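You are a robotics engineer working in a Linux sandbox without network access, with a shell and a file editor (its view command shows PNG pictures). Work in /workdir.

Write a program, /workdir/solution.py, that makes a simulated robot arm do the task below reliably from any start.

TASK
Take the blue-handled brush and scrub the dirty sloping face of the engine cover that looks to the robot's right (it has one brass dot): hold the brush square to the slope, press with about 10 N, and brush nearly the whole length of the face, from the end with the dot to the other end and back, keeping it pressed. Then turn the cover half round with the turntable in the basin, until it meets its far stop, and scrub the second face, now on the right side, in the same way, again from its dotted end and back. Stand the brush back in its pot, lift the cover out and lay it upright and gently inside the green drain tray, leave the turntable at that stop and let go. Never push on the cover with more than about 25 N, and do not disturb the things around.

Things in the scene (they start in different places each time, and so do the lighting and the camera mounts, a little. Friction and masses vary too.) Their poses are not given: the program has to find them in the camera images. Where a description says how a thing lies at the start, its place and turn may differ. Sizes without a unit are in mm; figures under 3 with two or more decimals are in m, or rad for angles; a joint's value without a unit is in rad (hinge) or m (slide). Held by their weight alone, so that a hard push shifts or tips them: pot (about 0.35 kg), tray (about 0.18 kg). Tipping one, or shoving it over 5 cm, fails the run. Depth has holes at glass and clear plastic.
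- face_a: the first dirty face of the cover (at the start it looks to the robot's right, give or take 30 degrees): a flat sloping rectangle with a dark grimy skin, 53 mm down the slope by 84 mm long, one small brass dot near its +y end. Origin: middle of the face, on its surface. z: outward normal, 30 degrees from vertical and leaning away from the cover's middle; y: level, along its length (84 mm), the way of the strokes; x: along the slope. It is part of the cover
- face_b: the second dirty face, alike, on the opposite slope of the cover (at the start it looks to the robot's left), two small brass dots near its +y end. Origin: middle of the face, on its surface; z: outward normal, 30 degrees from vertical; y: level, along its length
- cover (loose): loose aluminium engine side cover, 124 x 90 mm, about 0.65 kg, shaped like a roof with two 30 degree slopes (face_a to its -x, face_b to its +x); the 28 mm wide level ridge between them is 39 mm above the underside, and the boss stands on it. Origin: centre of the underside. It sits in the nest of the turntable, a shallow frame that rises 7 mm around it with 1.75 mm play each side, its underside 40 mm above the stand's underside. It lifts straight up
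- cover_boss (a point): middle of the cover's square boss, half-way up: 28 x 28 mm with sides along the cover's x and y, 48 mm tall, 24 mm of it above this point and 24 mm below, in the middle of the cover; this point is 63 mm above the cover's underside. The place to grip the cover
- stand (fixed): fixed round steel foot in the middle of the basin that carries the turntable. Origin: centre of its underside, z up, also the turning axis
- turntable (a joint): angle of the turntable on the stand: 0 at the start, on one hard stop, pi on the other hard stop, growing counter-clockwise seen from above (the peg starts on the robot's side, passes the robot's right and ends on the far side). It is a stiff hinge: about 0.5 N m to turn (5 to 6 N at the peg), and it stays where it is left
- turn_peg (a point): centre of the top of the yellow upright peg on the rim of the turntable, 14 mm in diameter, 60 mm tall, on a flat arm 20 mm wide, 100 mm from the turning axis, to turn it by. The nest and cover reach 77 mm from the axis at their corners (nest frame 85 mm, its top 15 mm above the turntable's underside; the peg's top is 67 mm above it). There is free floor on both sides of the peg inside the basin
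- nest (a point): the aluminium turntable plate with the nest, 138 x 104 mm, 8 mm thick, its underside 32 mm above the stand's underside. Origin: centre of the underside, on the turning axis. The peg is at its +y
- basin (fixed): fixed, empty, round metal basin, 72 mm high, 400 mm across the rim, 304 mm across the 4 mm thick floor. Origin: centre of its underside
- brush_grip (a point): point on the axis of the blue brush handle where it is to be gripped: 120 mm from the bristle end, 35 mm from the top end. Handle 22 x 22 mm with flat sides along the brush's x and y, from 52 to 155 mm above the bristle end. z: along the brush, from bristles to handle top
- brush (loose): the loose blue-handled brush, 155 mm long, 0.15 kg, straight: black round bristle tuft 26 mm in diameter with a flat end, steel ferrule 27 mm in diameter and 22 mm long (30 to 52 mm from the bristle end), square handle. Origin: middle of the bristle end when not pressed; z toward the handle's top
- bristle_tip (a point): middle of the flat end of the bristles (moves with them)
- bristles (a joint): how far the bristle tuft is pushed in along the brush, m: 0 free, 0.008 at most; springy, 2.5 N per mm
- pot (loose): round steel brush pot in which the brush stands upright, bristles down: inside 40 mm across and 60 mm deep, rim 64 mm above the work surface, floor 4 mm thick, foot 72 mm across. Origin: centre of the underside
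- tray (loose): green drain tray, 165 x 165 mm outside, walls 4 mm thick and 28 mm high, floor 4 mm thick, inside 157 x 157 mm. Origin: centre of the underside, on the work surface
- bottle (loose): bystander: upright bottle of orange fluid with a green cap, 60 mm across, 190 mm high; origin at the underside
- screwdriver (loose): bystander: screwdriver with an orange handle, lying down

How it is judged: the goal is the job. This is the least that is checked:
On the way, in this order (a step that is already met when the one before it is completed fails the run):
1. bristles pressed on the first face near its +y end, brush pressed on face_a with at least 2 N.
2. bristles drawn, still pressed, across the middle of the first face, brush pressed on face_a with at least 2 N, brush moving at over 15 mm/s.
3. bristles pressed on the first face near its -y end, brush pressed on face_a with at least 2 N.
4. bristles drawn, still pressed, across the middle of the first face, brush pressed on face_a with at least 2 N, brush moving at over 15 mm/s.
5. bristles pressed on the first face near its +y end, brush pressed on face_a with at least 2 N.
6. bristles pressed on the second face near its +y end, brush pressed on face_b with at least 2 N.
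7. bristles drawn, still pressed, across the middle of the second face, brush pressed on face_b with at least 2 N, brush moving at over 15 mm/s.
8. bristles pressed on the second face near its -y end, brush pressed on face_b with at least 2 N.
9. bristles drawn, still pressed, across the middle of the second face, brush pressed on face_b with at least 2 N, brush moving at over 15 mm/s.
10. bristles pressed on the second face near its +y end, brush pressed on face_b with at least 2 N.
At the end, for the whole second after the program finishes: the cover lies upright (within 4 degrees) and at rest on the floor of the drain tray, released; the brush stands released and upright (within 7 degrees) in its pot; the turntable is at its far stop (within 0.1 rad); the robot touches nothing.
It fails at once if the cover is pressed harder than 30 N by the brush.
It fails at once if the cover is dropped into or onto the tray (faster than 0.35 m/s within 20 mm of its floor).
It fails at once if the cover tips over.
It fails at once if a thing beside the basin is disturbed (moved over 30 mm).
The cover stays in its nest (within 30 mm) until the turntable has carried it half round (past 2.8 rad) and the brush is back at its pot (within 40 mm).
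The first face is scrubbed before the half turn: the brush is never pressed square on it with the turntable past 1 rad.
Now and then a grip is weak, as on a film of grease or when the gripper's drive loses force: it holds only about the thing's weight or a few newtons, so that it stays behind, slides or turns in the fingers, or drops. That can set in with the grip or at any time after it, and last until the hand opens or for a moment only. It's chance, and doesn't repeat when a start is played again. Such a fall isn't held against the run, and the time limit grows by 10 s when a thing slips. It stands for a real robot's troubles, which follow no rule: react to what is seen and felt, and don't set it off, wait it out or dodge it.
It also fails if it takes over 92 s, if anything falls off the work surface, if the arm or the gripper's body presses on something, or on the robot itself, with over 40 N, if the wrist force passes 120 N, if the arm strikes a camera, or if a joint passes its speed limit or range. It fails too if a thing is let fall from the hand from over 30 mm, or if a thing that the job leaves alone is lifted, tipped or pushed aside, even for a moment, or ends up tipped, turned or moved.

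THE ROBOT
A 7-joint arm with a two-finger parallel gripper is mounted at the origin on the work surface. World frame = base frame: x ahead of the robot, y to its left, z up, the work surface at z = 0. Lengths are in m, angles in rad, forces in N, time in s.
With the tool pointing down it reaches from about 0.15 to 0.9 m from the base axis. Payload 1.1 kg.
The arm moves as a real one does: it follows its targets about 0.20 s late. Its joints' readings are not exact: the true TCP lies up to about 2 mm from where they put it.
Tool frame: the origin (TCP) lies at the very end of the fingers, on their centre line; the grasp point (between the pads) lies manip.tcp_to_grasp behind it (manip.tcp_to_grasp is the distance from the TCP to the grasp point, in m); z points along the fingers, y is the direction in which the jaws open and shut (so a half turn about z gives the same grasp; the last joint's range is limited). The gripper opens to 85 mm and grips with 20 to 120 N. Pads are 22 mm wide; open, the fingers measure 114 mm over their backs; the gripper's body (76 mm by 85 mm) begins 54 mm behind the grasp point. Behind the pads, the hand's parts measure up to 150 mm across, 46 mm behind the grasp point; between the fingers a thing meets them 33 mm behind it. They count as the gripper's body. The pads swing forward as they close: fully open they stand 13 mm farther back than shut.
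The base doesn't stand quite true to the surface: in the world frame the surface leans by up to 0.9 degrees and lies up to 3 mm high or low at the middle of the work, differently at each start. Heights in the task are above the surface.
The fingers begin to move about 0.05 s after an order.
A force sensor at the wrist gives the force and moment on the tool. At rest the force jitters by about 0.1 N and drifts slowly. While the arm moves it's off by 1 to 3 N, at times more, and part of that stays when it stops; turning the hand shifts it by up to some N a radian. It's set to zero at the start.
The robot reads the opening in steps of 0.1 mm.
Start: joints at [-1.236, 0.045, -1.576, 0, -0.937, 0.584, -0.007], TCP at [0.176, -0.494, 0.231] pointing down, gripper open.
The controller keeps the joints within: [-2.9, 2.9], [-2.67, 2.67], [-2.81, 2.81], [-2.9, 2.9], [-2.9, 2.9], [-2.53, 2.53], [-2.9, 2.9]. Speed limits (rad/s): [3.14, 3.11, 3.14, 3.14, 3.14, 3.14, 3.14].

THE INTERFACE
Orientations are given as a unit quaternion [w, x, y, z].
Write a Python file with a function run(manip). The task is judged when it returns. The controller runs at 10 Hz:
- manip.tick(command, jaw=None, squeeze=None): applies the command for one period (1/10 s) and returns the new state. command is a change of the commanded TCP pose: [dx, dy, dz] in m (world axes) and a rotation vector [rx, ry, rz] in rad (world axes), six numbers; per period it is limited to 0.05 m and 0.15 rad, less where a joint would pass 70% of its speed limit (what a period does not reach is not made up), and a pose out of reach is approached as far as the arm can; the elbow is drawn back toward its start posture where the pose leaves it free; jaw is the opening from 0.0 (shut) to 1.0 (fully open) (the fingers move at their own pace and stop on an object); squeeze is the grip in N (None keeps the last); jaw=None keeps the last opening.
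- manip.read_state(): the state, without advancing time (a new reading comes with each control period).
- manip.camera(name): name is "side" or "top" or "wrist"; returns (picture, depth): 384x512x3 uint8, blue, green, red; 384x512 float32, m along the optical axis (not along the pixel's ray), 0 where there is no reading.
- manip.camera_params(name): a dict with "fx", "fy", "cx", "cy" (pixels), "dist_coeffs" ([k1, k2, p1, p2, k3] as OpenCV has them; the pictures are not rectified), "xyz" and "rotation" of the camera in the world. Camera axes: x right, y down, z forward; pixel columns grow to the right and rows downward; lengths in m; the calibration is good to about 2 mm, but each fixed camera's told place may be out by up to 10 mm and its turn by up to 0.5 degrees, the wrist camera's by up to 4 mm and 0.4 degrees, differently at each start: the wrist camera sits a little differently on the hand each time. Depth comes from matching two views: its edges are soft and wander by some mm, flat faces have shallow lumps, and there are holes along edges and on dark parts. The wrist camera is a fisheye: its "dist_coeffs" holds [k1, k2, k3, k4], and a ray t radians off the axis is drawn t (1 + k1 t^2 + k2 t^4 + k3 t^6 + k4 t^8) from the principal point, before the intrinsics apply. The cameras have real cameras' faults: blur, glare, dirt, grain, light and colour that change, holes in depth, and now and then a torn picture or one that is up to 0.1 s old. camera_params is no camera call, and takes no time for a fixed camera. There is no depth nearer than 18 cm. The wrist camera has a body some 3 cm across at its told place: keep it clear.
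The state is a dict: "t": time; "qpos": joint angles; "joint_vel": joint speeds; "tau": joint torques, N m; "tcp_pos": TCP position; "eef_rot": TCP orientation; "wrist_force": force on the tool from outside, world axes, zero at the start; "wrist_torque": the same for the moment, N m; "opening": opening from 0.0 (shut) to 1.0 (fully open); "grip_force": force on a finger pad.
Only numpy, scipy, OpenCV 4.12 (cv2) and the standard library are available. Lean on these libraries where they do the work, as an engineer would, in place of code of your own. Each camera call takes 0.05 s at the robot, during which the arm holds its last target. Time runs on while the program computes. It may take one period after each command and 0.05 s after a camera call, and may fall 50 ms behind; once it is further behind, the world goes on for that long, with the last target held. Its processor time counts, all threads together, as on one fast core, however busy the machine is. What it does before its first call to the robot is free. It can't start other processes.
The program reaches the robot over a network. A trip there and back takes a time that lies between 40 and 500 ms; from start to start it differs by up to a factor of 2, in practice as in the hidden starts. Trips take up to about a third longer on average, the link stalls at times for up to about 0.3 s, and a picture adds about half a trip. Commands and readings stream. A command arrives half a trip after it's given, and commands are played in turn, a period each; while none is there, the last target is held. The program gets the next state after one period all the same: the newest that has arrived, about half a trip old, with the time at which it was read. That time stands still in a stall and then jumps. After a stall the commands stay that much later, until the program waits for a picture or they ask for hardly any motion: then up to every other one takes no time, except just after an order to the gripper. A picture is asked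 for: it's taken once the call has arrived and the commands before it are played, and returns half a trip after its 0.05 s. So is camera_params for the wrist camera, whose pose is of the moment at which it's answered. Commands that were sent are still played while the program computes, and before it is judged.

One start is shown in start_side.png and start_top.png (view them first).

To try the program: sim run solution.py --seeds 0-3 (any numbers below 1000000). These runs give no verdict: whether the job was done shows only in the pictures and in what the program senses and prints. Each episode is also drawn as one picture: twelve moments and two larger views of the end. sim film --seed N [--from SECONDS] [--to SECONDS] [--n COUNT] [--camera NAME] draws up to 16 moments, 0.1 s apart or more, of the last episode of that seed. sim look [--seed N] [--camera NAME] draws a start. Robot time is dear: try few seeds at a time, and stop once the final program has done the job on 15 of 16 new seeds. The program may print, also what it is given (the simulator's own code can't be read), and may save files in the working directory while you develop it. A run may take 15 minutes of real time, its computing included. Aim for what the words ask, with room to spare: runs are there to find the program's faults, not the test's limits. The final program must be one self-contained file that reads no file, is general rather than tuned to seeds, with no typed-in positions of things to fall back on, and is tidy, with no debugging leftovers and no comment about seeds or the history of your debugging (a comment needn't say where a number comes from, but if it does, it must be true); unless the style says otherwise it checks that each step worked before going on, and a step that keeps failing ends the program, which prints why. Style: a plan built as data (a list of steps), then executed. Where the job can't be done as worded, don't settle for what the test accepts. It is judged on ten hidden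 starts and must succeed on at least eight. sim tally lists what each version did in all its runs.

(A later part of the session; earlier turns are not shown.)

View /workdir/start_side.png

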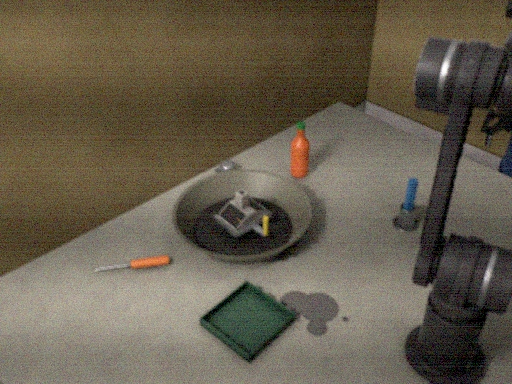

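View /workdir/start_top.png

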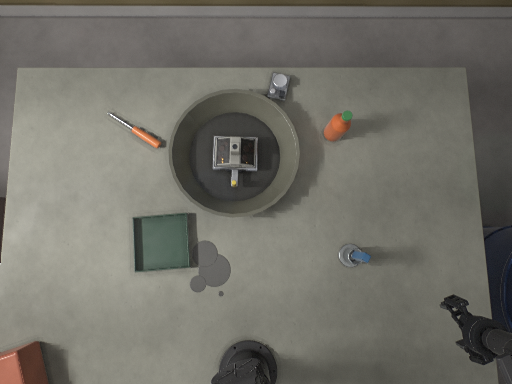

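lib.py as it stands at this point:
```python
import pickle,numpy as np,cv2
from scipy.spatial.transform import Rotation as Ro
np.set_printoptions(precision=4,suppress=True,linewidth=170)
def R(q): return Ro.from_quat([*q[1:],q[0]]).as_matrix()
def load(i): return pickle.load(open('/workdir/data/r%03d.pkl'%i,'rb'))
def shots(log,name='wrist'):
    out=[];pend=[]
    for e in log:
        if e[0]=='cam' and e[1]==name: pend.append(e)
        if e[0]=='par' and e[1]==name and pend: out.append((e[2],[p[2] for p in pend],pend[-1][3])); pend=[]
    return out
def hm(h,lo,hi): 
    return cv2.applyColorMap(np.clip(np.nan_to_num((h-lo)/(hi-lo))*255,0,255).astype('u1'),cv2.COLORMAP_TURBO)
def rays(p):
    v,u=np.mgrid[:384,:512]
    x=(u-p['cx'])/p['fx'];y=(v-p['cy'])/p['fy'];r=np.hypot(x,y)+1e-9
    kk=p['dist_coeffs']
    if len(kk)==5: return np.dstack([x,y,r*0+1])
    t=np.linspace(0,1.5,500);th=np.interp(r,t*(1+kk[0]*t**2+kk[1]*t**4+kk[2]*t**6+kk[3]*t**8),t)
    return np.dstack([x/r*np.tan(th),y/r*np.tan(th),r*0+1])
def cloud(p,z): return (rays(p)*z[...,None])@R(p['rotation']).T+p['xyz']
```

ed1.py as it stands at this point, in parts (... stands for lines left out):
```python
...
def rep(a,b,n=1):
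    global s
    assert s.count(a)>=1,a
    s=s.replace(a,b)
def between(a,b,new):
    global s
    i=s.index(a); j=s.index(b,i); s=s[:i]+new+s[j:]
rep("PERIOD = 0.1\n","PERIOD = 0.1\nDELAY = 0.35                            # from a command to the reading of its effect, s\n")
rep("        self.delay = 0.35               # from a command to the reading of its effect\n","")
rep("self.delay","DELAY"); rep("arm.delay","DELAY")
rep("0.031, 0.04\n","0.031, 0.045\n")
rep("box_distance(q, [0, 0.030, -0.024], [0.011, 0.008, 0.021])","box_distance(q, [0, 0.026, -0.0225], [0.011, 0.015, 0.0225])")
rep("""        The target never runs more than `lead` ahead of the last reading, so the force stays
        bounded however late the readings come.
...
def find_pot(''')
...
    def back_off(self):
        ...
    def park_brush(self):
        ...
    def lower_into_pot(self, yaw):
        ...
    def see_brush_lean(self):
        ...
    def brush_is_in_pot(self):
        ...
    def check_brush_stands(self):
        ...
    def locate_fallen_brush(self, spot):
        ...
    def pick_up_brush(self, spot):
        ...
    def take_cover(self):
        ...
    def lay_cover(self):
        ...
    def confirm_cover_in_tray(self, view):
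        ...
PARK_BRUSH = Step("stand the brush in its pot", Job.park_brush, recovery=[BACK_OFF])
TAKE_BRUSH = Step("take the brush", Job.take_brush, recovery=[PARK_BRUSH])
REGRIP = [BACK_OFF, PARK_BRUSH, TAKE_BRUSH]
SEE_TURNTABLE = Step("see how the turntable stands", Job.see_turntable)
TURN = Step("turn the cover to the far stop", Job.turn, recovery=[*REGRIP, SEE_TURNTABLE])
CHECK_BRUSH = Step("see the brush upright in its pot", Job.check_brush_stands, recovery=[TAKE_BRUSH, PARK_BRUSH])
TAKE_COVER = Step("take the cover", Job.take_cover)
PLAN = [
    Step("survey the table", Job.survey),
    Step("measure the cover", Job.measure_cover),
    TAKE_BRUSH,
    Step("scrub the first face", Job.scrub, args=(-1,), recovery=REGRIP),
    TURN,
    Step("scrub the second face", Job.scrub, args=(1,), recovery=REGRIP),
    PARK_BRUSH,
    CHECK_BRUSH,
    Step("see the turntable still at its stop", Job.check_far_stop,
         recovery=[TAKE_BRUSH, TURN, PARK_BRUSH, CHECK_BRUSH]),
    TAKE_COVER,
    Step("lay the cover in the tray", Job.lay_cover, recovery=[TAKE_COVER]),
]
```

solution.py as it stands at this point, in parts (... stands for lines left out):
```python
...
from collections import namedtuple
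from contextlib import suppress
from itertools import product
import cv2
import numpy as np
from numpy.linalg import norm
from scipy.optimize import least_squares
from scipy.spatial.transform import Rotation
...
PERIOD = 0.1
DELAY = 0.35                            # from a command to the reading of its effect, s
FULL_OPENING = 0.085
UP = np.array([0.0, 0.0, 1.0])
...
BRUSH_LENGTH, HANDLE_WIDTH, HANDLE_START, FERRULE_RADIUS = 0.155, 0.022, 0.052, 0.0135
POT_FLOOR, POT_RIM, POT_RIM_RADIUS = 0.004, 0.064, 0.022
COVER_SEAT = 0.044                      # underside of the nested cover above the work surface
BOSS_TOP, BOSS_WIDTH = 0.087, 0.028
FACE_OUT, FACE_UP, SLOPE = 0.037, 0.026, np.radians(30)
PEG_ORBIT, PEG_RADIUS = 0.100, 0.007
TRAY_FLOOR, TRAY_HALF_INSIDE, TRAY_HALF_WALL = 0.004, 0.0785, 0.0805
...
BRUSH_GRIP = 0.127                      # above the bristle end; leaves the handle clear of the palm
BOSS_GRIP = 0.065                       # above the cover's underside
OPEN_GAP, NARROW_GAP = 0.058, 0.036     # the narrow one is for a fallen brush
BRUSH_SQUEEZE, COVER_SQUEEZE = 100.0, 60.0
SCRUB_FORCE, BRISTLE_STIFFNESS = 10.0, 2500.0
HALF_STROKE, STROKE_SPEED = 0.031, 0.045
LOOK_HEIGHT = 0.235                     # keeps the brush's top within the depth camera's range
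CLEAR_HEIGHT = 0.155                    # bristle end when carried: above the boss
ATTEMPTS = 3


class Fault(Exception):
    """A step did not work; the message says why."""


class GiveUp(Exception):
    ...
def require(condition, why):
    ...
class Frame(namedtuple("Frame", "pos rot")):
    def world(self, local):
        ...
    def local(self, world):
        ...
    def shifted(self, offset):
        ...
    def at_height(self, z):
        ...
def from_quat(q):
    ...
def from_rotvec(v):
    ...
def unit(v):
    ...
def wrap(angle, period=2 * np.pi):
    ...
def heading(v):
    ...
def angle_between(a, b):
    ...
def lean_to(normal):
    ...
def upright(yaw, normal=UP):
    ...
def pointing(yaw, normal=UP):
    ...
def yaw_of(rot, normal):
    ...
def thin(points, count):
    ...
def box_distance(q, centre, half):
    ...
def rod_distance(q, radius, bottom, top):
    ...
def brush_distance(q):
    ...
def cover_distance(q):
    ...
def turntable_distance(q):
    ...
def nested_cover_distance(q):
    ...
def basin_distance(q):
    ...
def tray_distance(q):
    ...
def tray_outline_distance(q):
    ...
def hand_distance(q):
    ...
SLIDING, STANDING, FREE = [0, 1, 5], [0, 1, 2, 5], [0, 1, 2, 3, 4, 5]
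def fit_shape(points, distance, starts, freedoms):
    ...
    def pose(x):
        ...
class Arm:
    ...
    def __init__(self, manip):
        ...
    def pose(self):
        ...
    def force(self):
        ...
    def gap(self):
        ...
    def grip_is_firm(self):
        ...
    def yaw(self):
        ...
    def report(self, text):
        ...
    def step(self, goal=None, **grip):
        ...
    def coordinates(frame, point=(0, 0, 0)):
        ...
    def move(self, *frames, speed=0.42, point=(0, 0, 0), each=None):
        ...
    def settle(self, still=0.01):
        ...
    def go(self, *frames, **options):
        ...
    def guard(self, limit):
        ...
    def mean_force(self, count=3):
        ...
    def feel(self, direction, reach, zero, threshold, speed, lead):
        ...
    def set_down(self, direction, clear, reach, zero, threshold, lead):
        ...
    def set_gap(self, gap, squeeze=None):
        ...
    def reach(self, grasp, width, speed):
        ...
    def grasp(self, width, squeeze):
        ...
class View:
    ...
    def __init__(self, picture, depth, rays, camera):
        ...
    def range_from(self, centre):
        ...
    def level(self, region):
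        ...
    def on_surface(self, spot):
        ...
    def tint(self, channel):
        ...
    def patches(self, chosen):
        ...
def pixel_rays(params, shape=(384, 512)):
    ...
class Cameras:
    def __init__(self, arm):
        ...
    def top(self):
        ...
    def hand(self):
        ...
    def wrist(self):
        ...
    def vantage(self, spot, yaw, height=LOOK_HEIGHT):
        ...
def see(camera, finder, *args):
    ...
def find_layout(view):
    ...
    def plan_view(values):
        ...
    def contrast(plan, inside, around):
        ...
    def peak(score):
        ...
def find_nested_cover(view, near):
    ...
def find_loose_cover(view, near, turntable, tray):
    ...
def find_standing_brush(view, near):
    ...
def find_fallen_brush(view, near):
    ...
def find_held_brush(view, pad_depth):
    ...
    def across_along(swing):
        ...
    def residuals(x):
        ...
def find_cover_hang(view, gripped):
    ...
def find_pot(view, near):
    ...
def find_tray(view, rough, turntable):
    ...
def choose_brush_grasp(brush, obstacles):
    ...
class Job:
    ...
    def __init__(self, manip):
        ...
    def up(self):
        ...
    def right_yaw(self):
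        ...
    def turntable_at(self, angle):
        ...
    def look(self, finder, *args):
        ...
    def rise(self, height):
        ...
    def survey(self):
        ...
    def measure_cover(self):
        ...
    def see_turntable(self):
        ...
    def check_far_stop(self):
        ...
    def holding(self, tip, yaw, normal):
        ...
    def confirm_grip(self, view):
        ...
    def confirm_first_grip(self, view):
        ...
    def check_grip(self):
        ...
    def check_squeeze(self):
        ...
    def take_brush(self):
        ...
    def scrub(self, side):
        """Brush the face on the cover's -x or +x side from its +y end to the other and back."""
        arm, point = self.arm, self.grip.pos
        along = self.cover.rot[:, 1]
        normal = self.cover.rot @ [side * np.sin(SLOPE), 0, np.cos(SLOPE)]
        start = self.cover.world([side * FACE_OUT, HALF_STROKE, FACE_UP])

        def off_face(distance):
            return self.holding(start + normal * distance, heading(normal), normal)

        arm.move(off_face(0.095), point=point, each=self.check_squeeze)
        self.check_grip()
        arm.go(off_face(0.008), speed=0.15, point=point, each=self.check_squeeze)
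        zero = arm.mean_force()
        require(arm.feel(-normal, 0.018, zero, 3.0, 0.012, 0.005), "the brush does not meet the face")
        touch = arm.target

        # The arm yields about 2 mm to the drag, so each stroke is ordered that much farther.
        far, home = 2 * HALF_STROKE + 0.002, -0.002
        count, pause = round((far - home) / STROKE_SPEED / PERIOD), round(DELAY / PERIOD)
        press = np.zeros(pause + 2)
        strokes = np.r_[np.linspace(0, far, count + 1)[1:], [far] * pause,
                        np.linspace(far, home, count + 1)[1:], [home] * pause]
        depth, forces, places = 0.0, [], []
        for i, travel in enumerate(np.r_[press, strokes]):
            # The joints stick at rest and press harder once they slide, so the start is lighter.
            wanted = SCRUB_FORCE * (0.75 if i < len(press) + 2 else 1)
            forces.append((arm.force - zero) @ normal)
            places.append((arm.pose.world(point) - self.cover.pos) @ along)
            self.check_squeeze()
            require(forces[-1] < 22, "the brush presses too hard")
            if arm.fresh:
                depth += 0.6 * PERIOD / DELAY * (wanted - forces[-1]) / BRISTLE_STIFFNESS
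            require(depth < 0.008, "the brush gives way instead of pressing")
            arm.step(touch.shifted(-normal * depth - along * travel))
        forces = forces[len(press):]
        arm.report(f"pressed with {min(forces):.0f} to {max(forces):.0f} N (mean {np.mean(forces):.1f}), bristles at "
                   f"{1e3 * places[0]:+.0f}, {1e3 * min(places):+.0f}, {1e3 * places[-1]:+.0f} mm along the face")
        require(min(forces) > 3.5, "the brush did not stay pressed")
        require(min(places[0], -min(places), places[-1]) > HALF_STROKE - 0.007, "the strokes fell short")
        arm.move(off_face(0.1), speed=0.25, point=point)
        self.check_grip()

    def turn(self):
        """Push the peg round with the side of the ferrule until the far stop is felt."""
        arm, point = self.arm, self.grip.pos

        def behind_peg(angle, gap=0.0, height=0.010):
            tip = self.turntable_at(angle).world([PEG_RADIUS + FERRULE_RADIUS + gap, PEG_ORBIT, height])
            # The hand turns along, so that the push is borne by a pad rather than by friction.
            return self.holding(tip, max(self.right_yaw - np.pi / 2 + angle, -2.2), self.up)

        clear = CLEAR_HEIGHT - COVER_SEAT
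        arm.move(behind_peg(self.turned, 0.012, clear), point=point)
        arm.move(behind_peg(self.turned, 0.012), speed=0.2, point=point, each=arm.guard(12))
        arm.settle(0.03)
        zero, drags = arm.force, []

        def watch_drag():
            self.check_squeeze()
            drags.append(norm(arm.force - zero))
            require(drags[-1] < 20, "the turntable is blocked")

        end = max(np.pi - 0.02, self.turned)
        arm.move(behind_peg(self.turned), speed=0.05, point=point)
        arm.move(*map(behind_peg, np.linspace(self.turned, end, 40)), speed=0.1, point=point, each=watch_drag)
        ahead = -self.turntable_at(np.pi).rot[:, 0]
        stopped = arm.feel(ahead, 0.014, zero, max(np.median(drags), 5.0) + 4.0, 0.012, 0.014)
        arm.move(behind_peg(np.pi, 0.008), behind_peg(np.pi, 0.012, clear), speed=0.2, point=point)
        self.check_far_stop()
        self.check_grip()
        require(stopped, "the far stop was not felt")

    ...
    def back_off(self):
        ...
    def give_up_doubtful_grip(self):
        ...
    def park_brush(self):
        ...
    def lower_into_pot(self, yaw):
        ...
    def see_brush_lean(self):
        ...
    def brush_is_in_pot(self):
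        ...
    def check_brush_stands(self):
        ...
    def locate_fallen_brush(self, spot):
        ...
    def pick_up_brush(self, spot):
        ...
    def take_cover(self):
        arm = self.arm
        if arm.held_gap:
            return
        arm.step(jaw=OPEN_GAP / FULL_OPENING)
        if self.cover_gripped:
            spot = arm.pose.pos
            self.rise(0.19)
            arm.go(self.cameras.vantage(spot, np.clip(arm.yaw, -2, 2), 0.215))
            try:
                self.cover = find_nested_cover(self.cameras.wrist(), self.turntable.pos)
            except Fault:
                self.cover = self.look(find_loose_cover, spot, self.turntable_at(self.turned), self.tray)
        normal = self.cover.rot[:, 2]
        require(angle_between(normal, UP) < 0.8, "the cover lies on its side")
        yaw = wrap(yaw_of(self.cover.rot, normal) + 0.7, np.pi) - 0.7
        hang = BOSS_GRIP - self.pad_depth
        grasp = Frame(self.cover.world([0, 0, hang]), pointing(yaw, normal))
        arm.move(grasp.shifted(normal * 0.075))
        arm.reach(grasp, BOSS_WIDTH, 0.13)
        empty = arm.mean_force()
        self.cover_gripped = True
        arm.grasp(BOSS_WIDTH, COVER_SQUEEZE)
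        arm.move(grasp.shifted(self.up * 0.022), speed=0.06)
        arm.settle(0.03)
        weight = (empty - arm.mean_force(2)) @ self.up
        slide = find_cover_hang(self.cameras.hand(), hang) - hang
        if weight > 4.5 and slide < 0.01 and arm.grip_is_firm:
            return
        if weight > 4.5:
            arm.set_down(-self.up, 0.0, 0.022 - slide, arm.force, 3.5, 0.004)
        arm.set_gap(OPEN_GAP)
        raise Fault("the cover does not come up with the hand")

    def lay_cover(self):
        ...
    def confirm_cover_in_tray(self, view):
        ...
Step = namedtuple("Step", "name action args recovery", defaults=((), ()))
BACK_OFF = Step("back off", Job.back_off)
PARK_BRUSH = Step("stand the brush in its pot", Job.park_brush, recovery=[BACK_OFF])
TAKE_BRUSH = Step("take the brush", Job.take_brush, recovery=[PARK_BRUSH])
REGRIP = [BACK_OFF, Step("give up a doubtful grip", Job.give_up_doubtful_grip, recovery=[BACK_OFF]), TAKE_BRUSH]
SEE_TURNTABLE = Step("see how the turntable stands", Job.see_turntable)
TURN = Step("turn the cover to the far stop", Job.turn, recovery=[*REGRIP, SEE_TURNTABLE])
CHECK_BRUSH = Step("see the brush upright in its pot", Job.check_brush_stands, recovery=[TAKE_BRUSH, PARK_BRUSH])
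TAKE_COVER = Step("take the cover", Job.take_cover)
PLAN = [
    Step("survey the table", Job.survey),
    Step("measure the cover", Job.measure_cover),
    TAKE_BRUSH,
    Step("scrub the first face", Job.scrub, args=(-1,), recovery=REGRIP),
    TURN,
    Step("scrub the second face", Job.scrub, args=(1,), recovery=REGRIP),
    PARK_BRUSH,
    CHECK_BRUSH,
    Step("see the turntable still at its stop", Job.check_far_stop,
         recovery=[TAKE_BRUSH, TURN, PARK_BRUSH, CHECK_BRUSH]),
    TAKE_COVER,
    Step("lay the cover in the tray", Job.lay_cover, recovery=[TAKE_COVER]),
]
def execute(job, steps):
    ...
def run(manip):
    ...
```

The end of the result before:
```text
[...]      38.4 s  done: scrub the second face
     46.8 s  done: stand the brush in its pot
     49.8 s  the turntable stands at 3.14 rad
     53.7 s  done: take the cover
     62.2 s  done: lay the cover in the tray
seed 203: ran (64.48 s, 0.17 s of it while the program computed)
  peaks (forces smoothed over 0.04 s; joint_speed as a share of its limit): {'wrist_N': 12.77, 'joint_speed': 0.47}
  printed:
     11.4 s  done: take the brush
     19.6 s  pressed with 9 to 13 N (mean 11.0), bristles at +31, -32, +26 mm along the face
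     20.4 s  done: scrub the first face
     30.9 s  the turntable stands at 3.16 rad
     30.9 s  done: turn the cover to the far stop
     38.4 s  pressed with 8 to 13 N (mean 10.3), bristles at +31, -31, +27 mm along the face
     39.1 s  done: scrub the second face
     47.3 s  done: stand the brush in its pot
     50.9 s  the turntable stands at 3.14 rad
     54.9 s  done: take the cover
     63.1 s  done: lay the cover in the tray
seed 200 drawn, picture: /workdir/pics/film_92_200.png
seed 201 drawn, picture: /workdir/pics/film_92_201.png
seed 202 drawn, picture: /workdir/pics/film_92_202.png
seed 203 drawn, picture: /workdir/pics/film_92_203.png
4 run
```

```bash
cd /workdir; cat > ed11.py <<'E'
exec(open('ed1.py').read().split('rep("PERIOD')[0])
between("        touch = arm.target\n","        arm.move(off_face(0.1),",'''        self.stroke_there_and_back(normal, along, zero)
''')
rep("    def turn(self):",'''    def stroke_there_and_back(self, normal, along, zero):
        arm = self.arm
        touch, depth, forces, ends = arm.target, 0.0, [], []

        def place():
            return (arm.pose.world(self.grip.pos) - self.cover.pos) @ along

        def press(y, wanted=SCRUB_FORCE):
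            nonlocal depth
            forces.append((arm.force - zero) @ normal)
            if arm.fresh:
                depth += 0.6 * PERIOD / DELAY * (wanted - forces[-1]) / BRISTLE_STIFFNESS
            self.check_squeeze()
            require(forces[-1] < 22, "the brush presses too hard")
            require(depth < 0.008, "the brush gives way instead of pressing")
            arm.step(touch.shifted(along * (y - HALF_STROKE) - normal * depth))

        # The joints stick at rest and press harder once they slide, so the start is lighter.
        y = HALF_STROKE
        for _ in range(6):
            press(y, 0.75 * SCRUB_FORCE)
        forces.clear()
        ends.append(place())
        for way in (-1, 1):
            # The arm yields to the drag, so a stroke is ordered farther, and on until its end is reached.
            goal = way * (HALF_STROKE + 0.004)
            for y in np.linspace(y, goal, round(abs(goal - y) / STROKE_SPEED / PERIOD) + 1)[1:]:
                press(y)
            for count in range(12):
                if count > 1 and way * place() > HALF_STROKE - 0.002:
                    break
                if count > 1 and arm.fresh and way * (y - goal) < 0.006:
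                    y += way * 0.0015
                press(y)
            ends.append(place())
        arm.report(f"pressed with {min(forces):.0f} to {max(forces):.0f} N (mean {np.mean(forces):.1f}), "
                   f"stroke ends at {np.round(1e3 * np.array(ends))} mm")
        require(min(forces) > 3.5, "the brush did not stay pressed")
        require(np.abs(ends).min() > HALF_STROKE - 0.006, "the strokes fell short")

    def turn(self):''')
rep("""        if weight > 4.5 and slide < 0.01 and arm.grip_is_firm:
            return
        if weight > 4.5:
            arm.set_down(-self.up, 0.0, 0.022 - slide, arm.force, 3.5, 0.004)
""","""        if weight > 4.0 and slide < 0.01 and arm.grip_is_firm:
            return
        arm.set_down(-self.up, 0.0, 0.02 - slide, arm.force, 3.5, 0.004)
""")
rep("ATTEMPTS = 3","ATTEMPTS = 4")
open('solution.py','w').write(s)
E
python3 ed11.py; cat > t7.py <<'E'
from lib import *
import solution as S
L=load(6); p=[e for e in L if e[0]=='par' and e[1]=='wrist'][0][2]; cams=[e for e in L if e[0]=='cam' and e[1]=='wrist']
s=L[0][1];Rt=R(s['eef_rot']);mount=S.Frame(Rt.T@(p['xyz']-s['tcp_pos']),Rt.T@R(p['rotation']))
for c in cams:
    if 52<c[3]['t']<63: print(c[3]['t'],S.find_cover_hang(S.View(*c[2],S.pixel_rays(p),mount),.0463)-.0463)
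E
python3 t7.py; (cat solution.py; cat <<'E'

def run(m):
    j=Job(m); j.survey(); j.measure_cover(); arm=j.arm
    for sw,al in ((.35,.127),(.58,.135),(-.2,.127),(-.45,.127)):
        arm.step(jaw=.68); arm.go(j.cameras.vantage(j.pot,-.4)); top,yaw=j.look(find_standing_brush,j.pot); j.pot=top-j.up*BRUSH_LENGTH
        rot=pointing(wrap(yaw+.4,np.pi/2)-.4,j.up)@from_rotvec([0,sw,0]).T
        g=Frame(j.pot+j.up*al+rot[:,2]*j.pad_depth,rot)
        arm.move(g.shifted(j.up*.09)); arm.reach(g,HANDLE_WIDTH,.15); arm.grasp(HANDLE_WIDTH,100.); arm.go(g.shifted(j.up*.12),speed=.17)
        print('true',sw,g.local(j.pot).round(4))
        for k in range(3):
            try: f=find_held_brush(j.cameras.hand(),j.pad_depth); print('   ',np.arcsin(f.rot[0,2]).round(2),f.pos.round(4))
            except Fault as e: print('   ',e)
        arm.go(g.shifted(j.up*.001),speed=.1); arm.set_gap(OPEN_GAP); arm.move(g.shifted(j.up*.1))
E
cat rec.py) > p.py; sim run p.py --seeds 11
```

```text
55.075 0.0
61.7833 0.0
61.9167 0.0
seed 11: ran (42.37 s, 0.06 s of it while the program computed)
  peaks (forces smoothed over 0.04 s; joint_speed as a share of its limit): {'wrist_N': 2.52, 'joint_speed': 0.45}
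  printed:
    true 0.35 [ 0.0435 -0.      0.1006]
        0.34 [0.042  0.     0.1024]
        0.34 [0.0418 0.     0.102 ]
        0.34 [0.0426 0.     0.1031]
    true 0.58 [0.074  0.     0.0942]
        0.57 [0.0715 0.     0.0951]
        0.57 [0.0729 0.     0.0976]
        0.57 [0.0729 0.     0.0975]
    true -0.2 [-0.0252  0.      0.1058]
        -0.23 [-0.0261  0.      0.1016]
        -0.22 [-0.0277  0.      0.1125]
        -0.23 [-0.0276  0.      0.11  ]
    true -0.45 [-0.0552 -0.      0.0957]
        the brush is not seen in the hand
        the brush is not seen in the hand
        the brush is not seen in the hand
    log 17
seed 11 drawn, picture: /workdir/pics/film_93_11.png
1 run
```

```bash
cd /workdir; sim run solution.py --seeds 300-307 > r1.txt; grep -v "done: \(survey\|measure\|see\|take\|scrub\|turn\|stand\)\|printed\|drawn" r1.txt | sed 's/ (forces smoothed.*limit)//'
```

```text
seed 300: ran (62.53 s, 0.16 s of it while the program computed)
  peaks: {'wrist_N': 13.53, 'joint_speed': 0.54}
     18.8 s  pressed with 8 to 13 N (mean 10.9), stroke ends at [ 30. -32.  29.] mm
     29.4 s  the turntable stands at 3.14 rad
     37.1 s  pressed with 8 to 14 N (mean 10.6), stroke ends at [ 32. -29.  31.] mm
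     48.8 s  the turntable stands at 3.14 rad
     61.2 s  done: lay the cover in the tray
seed 301: ran (63.85 s, 0.15 s of it while the program computed)
  peaks: {'wrist_N': 12.99, 'joint_speed': 0.45}
     19.4 s  pressed with 7 to 12 N (mean 9.9), stroke ends at [ 31. -32.  30.] mm
     30.5 s  the turntable stands at 3.14 rad
     38.1 s  pressed with 7 to 10 N (mean 8.6), stroke ends at [ 31. -30.  30.] mm
     50.0 s  the turntable stands at 3.13 rad
     62.5 s  done: lay the cover in the tray
seed 302: ran (63.43 s)
  peaks: {'wrist_N': 13.78, 'joint_speed': 0.49}
     19.2 s  pressed with 8 to 14 N (mean 11.0), stroke ends at [ 30. -30.  30.] mm
     30.5 s  the turntable stands at 3.16 rad
     38.5 s  pressed with 8 to 13 N (mean 10.3), stroke ends at [ 32. -29.  31.] mm
     49.9 s  the turntable stands at 3.14 rad
     62.1 s  done: lay the cover in the tray
seed 303: ran (64.03 s, 0.1 s of it while the program computed)
  peaks: {'wrist_N': 13.5, 'joint_speed': 0.53}
     19.3 s  pressed with 9 to 14 N (mean 10.7), stroke ends at [ 30. -31.  30.] mm
     30.2 s  the turntable stands at 3.15 rad
     38.3 s  pressed with 9 to 13 N (mean 10.4), stroke ends at [ 32. -30.  31.] mm
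     50.3 s  the turntable stands at 3.14 rad
     62.7 s  done: lay the cover in the tray
seed 304: ran (64.24 s)
  peaks: {'wrist_N': 11.86, 'joint_speed': 0.44}
     19.7 s  pressed with 8 to 12 N (mean 10.5), stroke ends at [ 30. -30.  30.] mm
     30.5 s  the turntable stands at 3.14 rad
     38.1 s  pressed with 7 to 10 N (mean 9.0), stroke ends at [ 32. -29.  31.] mm
     50.1 s  the turntable stands at 3.14 rad
     62.9 s  done: lay the cover in the tray
seed 305: ran (64.84 s, 0.29 s of it while the program computed)
  peaks: {'wrist_N': 19.56, 'joint_speed': 0.47}
     19.3 s  pressed with 8 to 12 N (mean 10.7), stroke ends at [ 30. -31.  30.] mm
     30.4 s  the turntable stands at 3.15 rad
     38.5 s  pressed with 8 to 10 N (mean 9.1), stroke ends at [ 32. -30.  32.] mm
     50.4 s  the turntable stands at 3.13 rad
     63.5 s  done: lay the cover in the tray
seed 306: ran (63.78 s, 0.17 s of it while the program computed)
  peaks: {'wrist_N': 13.16, 'joint_speed': 0.51}
     19.3 s  pressed with 8 to 13 N (mean 10.8), stroke ends at [ 31. -32.  30.] mm
     30.3 s  the turntable stands at 3.14 rad
     38.3 s  pressed with 7 to 10 N (mean 9.6), stroke ends at [ 32. -30.  32.] mm
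     50.5 s  the turntable stands at 3.13 rad
     62.5 s  done: lay the cover in the tray
seed 307: ran (81.08 s, 0.21 s of it while the program computed)
  peaks: {'wrist_N': 13.25, 'joint_speed': 0.49}
      9.7 s  the grip is weak: opening the hand
     11.2 s  the grip is weak: opening the hand
     13.3 s  failed to take the brush: the fingers did not close firmly on it
     22.1 s  failed to take the brush: the grip has lost its force
     36.8 s  pressed with 8 to 11 N (mean 10.2), stroke ends at [ 31. -32.  30.] mm
     47.5 s  the turntable stands at 3.15 rad
     55.2 s  pressed with 7 to 10 N (mean 9.0), stroke ends at [ 32. -30.  30.] mm
     67.2 s  the turntable stands at 3.13 rad
     79.8 s  done: lay the cover in the tray
8 run
```

```bash
cd /workdir; sim run solution.py --seeds 308-315 > r2.txt; grep -v "done: \(survey\|measure\|see\|take\|scrub\|turn\|stand\)\|printed\|drawn" r2.txt | sed 's/ (forces smoothed.*limit)//'; sim tally | tail -3; python3 - <<'E'
import cv2,numpy as np,re
f=re.findall(r'picture: (\S+)',open('r1.txt').read()+open('r2.txt').read())
t=[]
for x in f:
    im=cv2.imread(x); a=cv2.resize(im[770:1050,660:1130],(470,280)); cv2.putText(a,x[-7:-4],(5,20),0,.7,(0,255,255),2); t.append(a)
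cv2.imwrite('m.png',np.vstack([np.hstack(t[i:i+4]) for i in range(0,16,4)]))
E
```

View /workdir/m.png

```text
seed 308: ran (72.73 s, 0.15 s of it while the program computed)
  peaks: {'wrist_N': 13.46, 'joint_speed': 0.52}
     14.1 s  failed to take the brush: the grip has lost its force
     29.4 s  pressed with 9 to 14 N (mean 10.8), stroke ends at [ 30. -31.  29.] mm
     40.1 s  the turntable stands at 3.14 rad
     47.9 s  pressed with 8 to 12 N (mean 10.3), stroke ends at [ 32. -29.  31.] mm
     59.4 s  the turntable stands at 3.12 rad
     71.4 s  done: lay the cover in the tray
seed 309: ran (65.8 s, 0.2 s of it while the program computed)
  peaks: {'wrist_N': 14.05, 'joint_speed': 0.46}
     19.9 s  pressed with 9 to 14 N (mean 10.9), stroke ends at [ 31. -31.  29.] mm
     31.1 s  the turntable stands at 3.15 rad
     39.2 s  pressed with 8 to 10 N (mean 9.4), stroke ends at [ 32. -29.  32.] mm
     52.2 s  the turntable stands at 3.13 rad
     64.5 s  done: lay the cover in the tray
seed 310: ran (64.33 s, 0.07 s of it while the program computed)
  peaks: {'wrist_N': 11.96, 'joint_speed': 0.47}
     20.1 s  pressed with 7 to 12 N (mean 9.7), stroke ends at [ 30. -33.  30.] mm
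     30.8 s  the turntable stands at 3.15 rad
     38.5 s  pressed with 7 to 10 N (mean 9.2), stroke ends at [ 32. -30.  30.] mm
     50.6 s  the turntable stands at 3.14 rad
     63.0 s  done: lay the cover in the tray
seed 311: ran (64.34 s, 0.07 s of it while the program computed)
  peaks: {'wrist_N': 12.83, 'joint_speed': 0.52}
     19.6 s  pressed with 9 to 13 N (mean 10.8), stroke ends at [ 31. -31.  29.] mm
     30.8 s  the turntable stands at 3.14 rad
     38.7 s  pressed with 8 to 13 N (mean 10.1), stroke ends at [ 32. -30.  32.] mm
     50.5 s  the turntable stands at 3.13 rad
     63.0 s  done: lay the cover in the tray
seed 312: ran (63.37 s, 0.22 s of it while the program computed)
  peaks: {'wrist_N': 12.27, 'joint_speed': 0.54}
     19.2 s  pressed with 7 to 11 N (mean 9.4), stroke ends at [ 30. -32.  30.] mm
     29.9 s  the turntable stands at 3.14 rad
     37.8 s  pressed with 8 to 13 N (mean 10.9), stroke ends at [ 32. -29.  31.] mm
     49.8 s  the turntable stands at 3.13 rad
     62.0 s  done: lay the cover in the tray
seed 313: ran (64.89 s, 0.07 s of it while the program computed)
  peaks: {'wrist_N': 12.84, 'joint_speed': 0.45}
      9.7 s  the grip is weak: opening the hand
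     20.9 s  pressed with 9 to 14 N (mean 11.0), stroke ends at [ 31. -31.  29.] mm
     31.8 s  the turntable stands at 3.15 rad
     39.5 s  pressed with 7 to 14 N (mean 10.5), stroke ends at [ 32. -30.  31.] mm
     51.9 s  the turntable stands at 3.13 rad
     63.6 s  done: lay the cover in the tray
seed 314: ran (64.91 s, 0.13 s of it while the program computed)
  peaks: {'wrist_N': 13.32, 'joint_speed': 0.55}
      9.9 s  the grip is weak: opening the hand
     21.2 s  pressed with 9 to 13 N (mean 10.8), stroke ends at [ 30. -32.  29.] mm
     32.3 s  the turntable stands at 3.14 rad
     40.0 s  pressed with 7 to 14 N (mean 10.6), stroke ends at [ 32. -29.  30.] mm
     51.5 s  the turntable stands at 3.14 rad
     63.6 s  done: lay the cover in the tray
seed 315: ran (65.21 s, 0.12 s of it while the program computed)
  peaks: {'wrist_N': 14.63, 'joint_speed': 0.45}
     20.2 s  pressed with 7 to 11 N (mean 9.6), stroke ends at [ 31. -32.  30.] mm
     31.4 s  the turntable stands at 3.14 rad
     39.2 s  pressed with 8 to 10 N (mean 9.2), stroke ends at [ 32. -29.  31.] mm
     51.6 s  the turntable stands at 3.13 rad
     63.9 s  done: lay the cover in the tray
8 run
version 16, solution.py: 4 runs, on seeds 200-203; peak wrist force 14 N, highest fall 0 mm, largest shift of a thing to be left alone 0 mm
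version 17, p.py: 1 runs, on seeds 11; peak wrist force 2 N, highest fall 0 mm, largest shift of a thing to be left alone 0 mm
version 18, solution.py as it stands: 16 runs, on seeds 300-315; peak wrist force 20 N, highest fall 0 mm, largest shift of a thing to be left alone 0 mm
```

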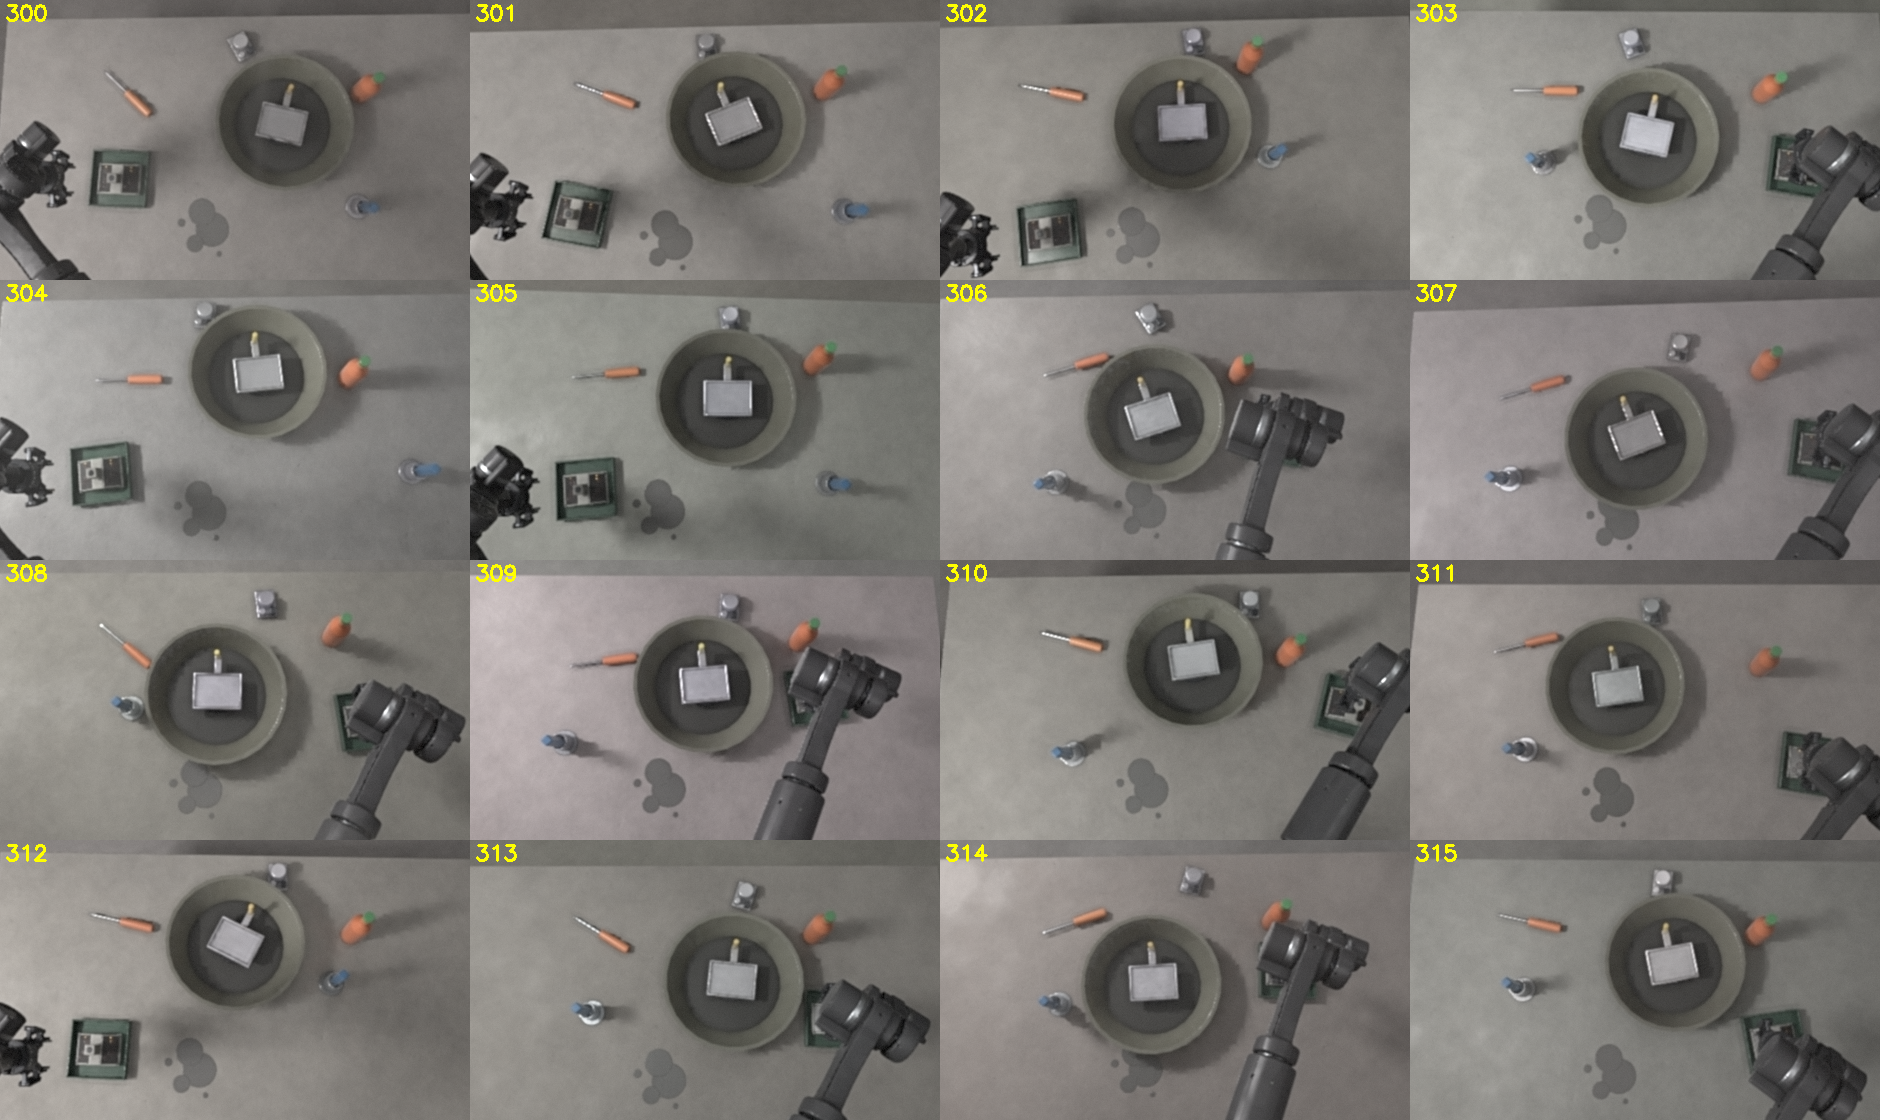

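```bash
cd /workdir; python3 - <<'E'
import cv2,numpy as np,re
f=re.findall(r'picture: (\S+)',open('r1.txt').read()+open('r2.txt').read())
t=[cv2.resize(cv2.imread(x)[780:940,220:380],(240,240)) for x in f]
cv2.imwrite('m.png',np.vstack([np.hstack(t[i:i+8]) for i in (0,8)]))
E
cp $(sim film --seed 310 --from 16 --to 39 --n 12 --camera side | sed 's/picture: //') m2.png; rm -rf ed*.py t?.py v?.py tl*.py p.py ps*.py probe*.py dev_old.py __pycache__ data; grep -n -i "seed\|debug\|DEV\b\|open(" solution.py; wc -l solution.py; sim tally | tail -1
```

View /workdir/m.png

View /workdir/m2.png

```text
1120 solution.py
version 18, solution.py as it stands: 16 runs, on seeds 300-315; peak wrist force 20 N, highest fall 0 mm, largest shift of a thing to be left alone 0 mm
```

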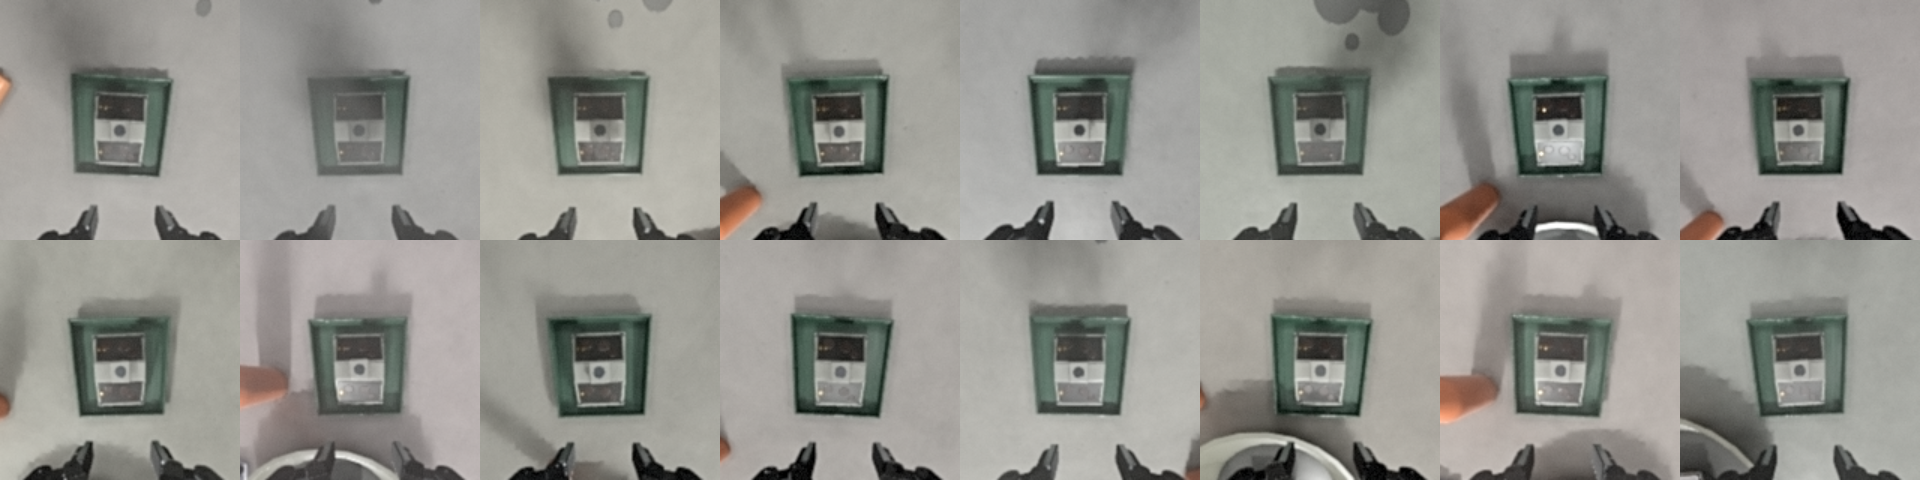

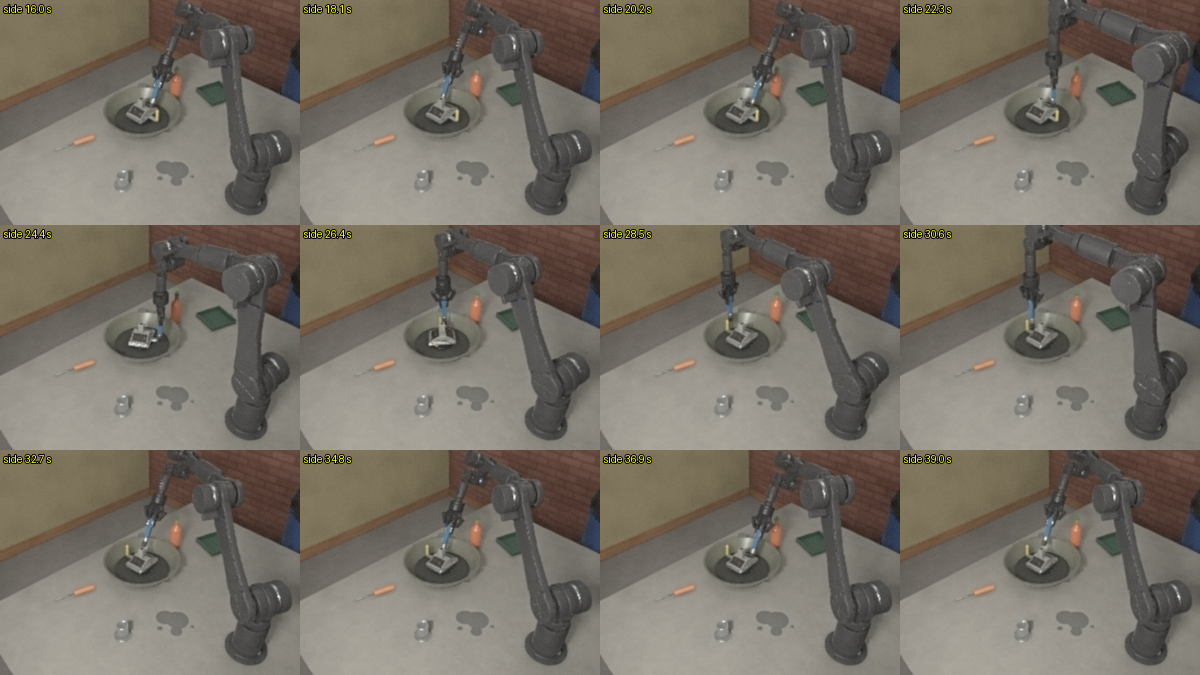

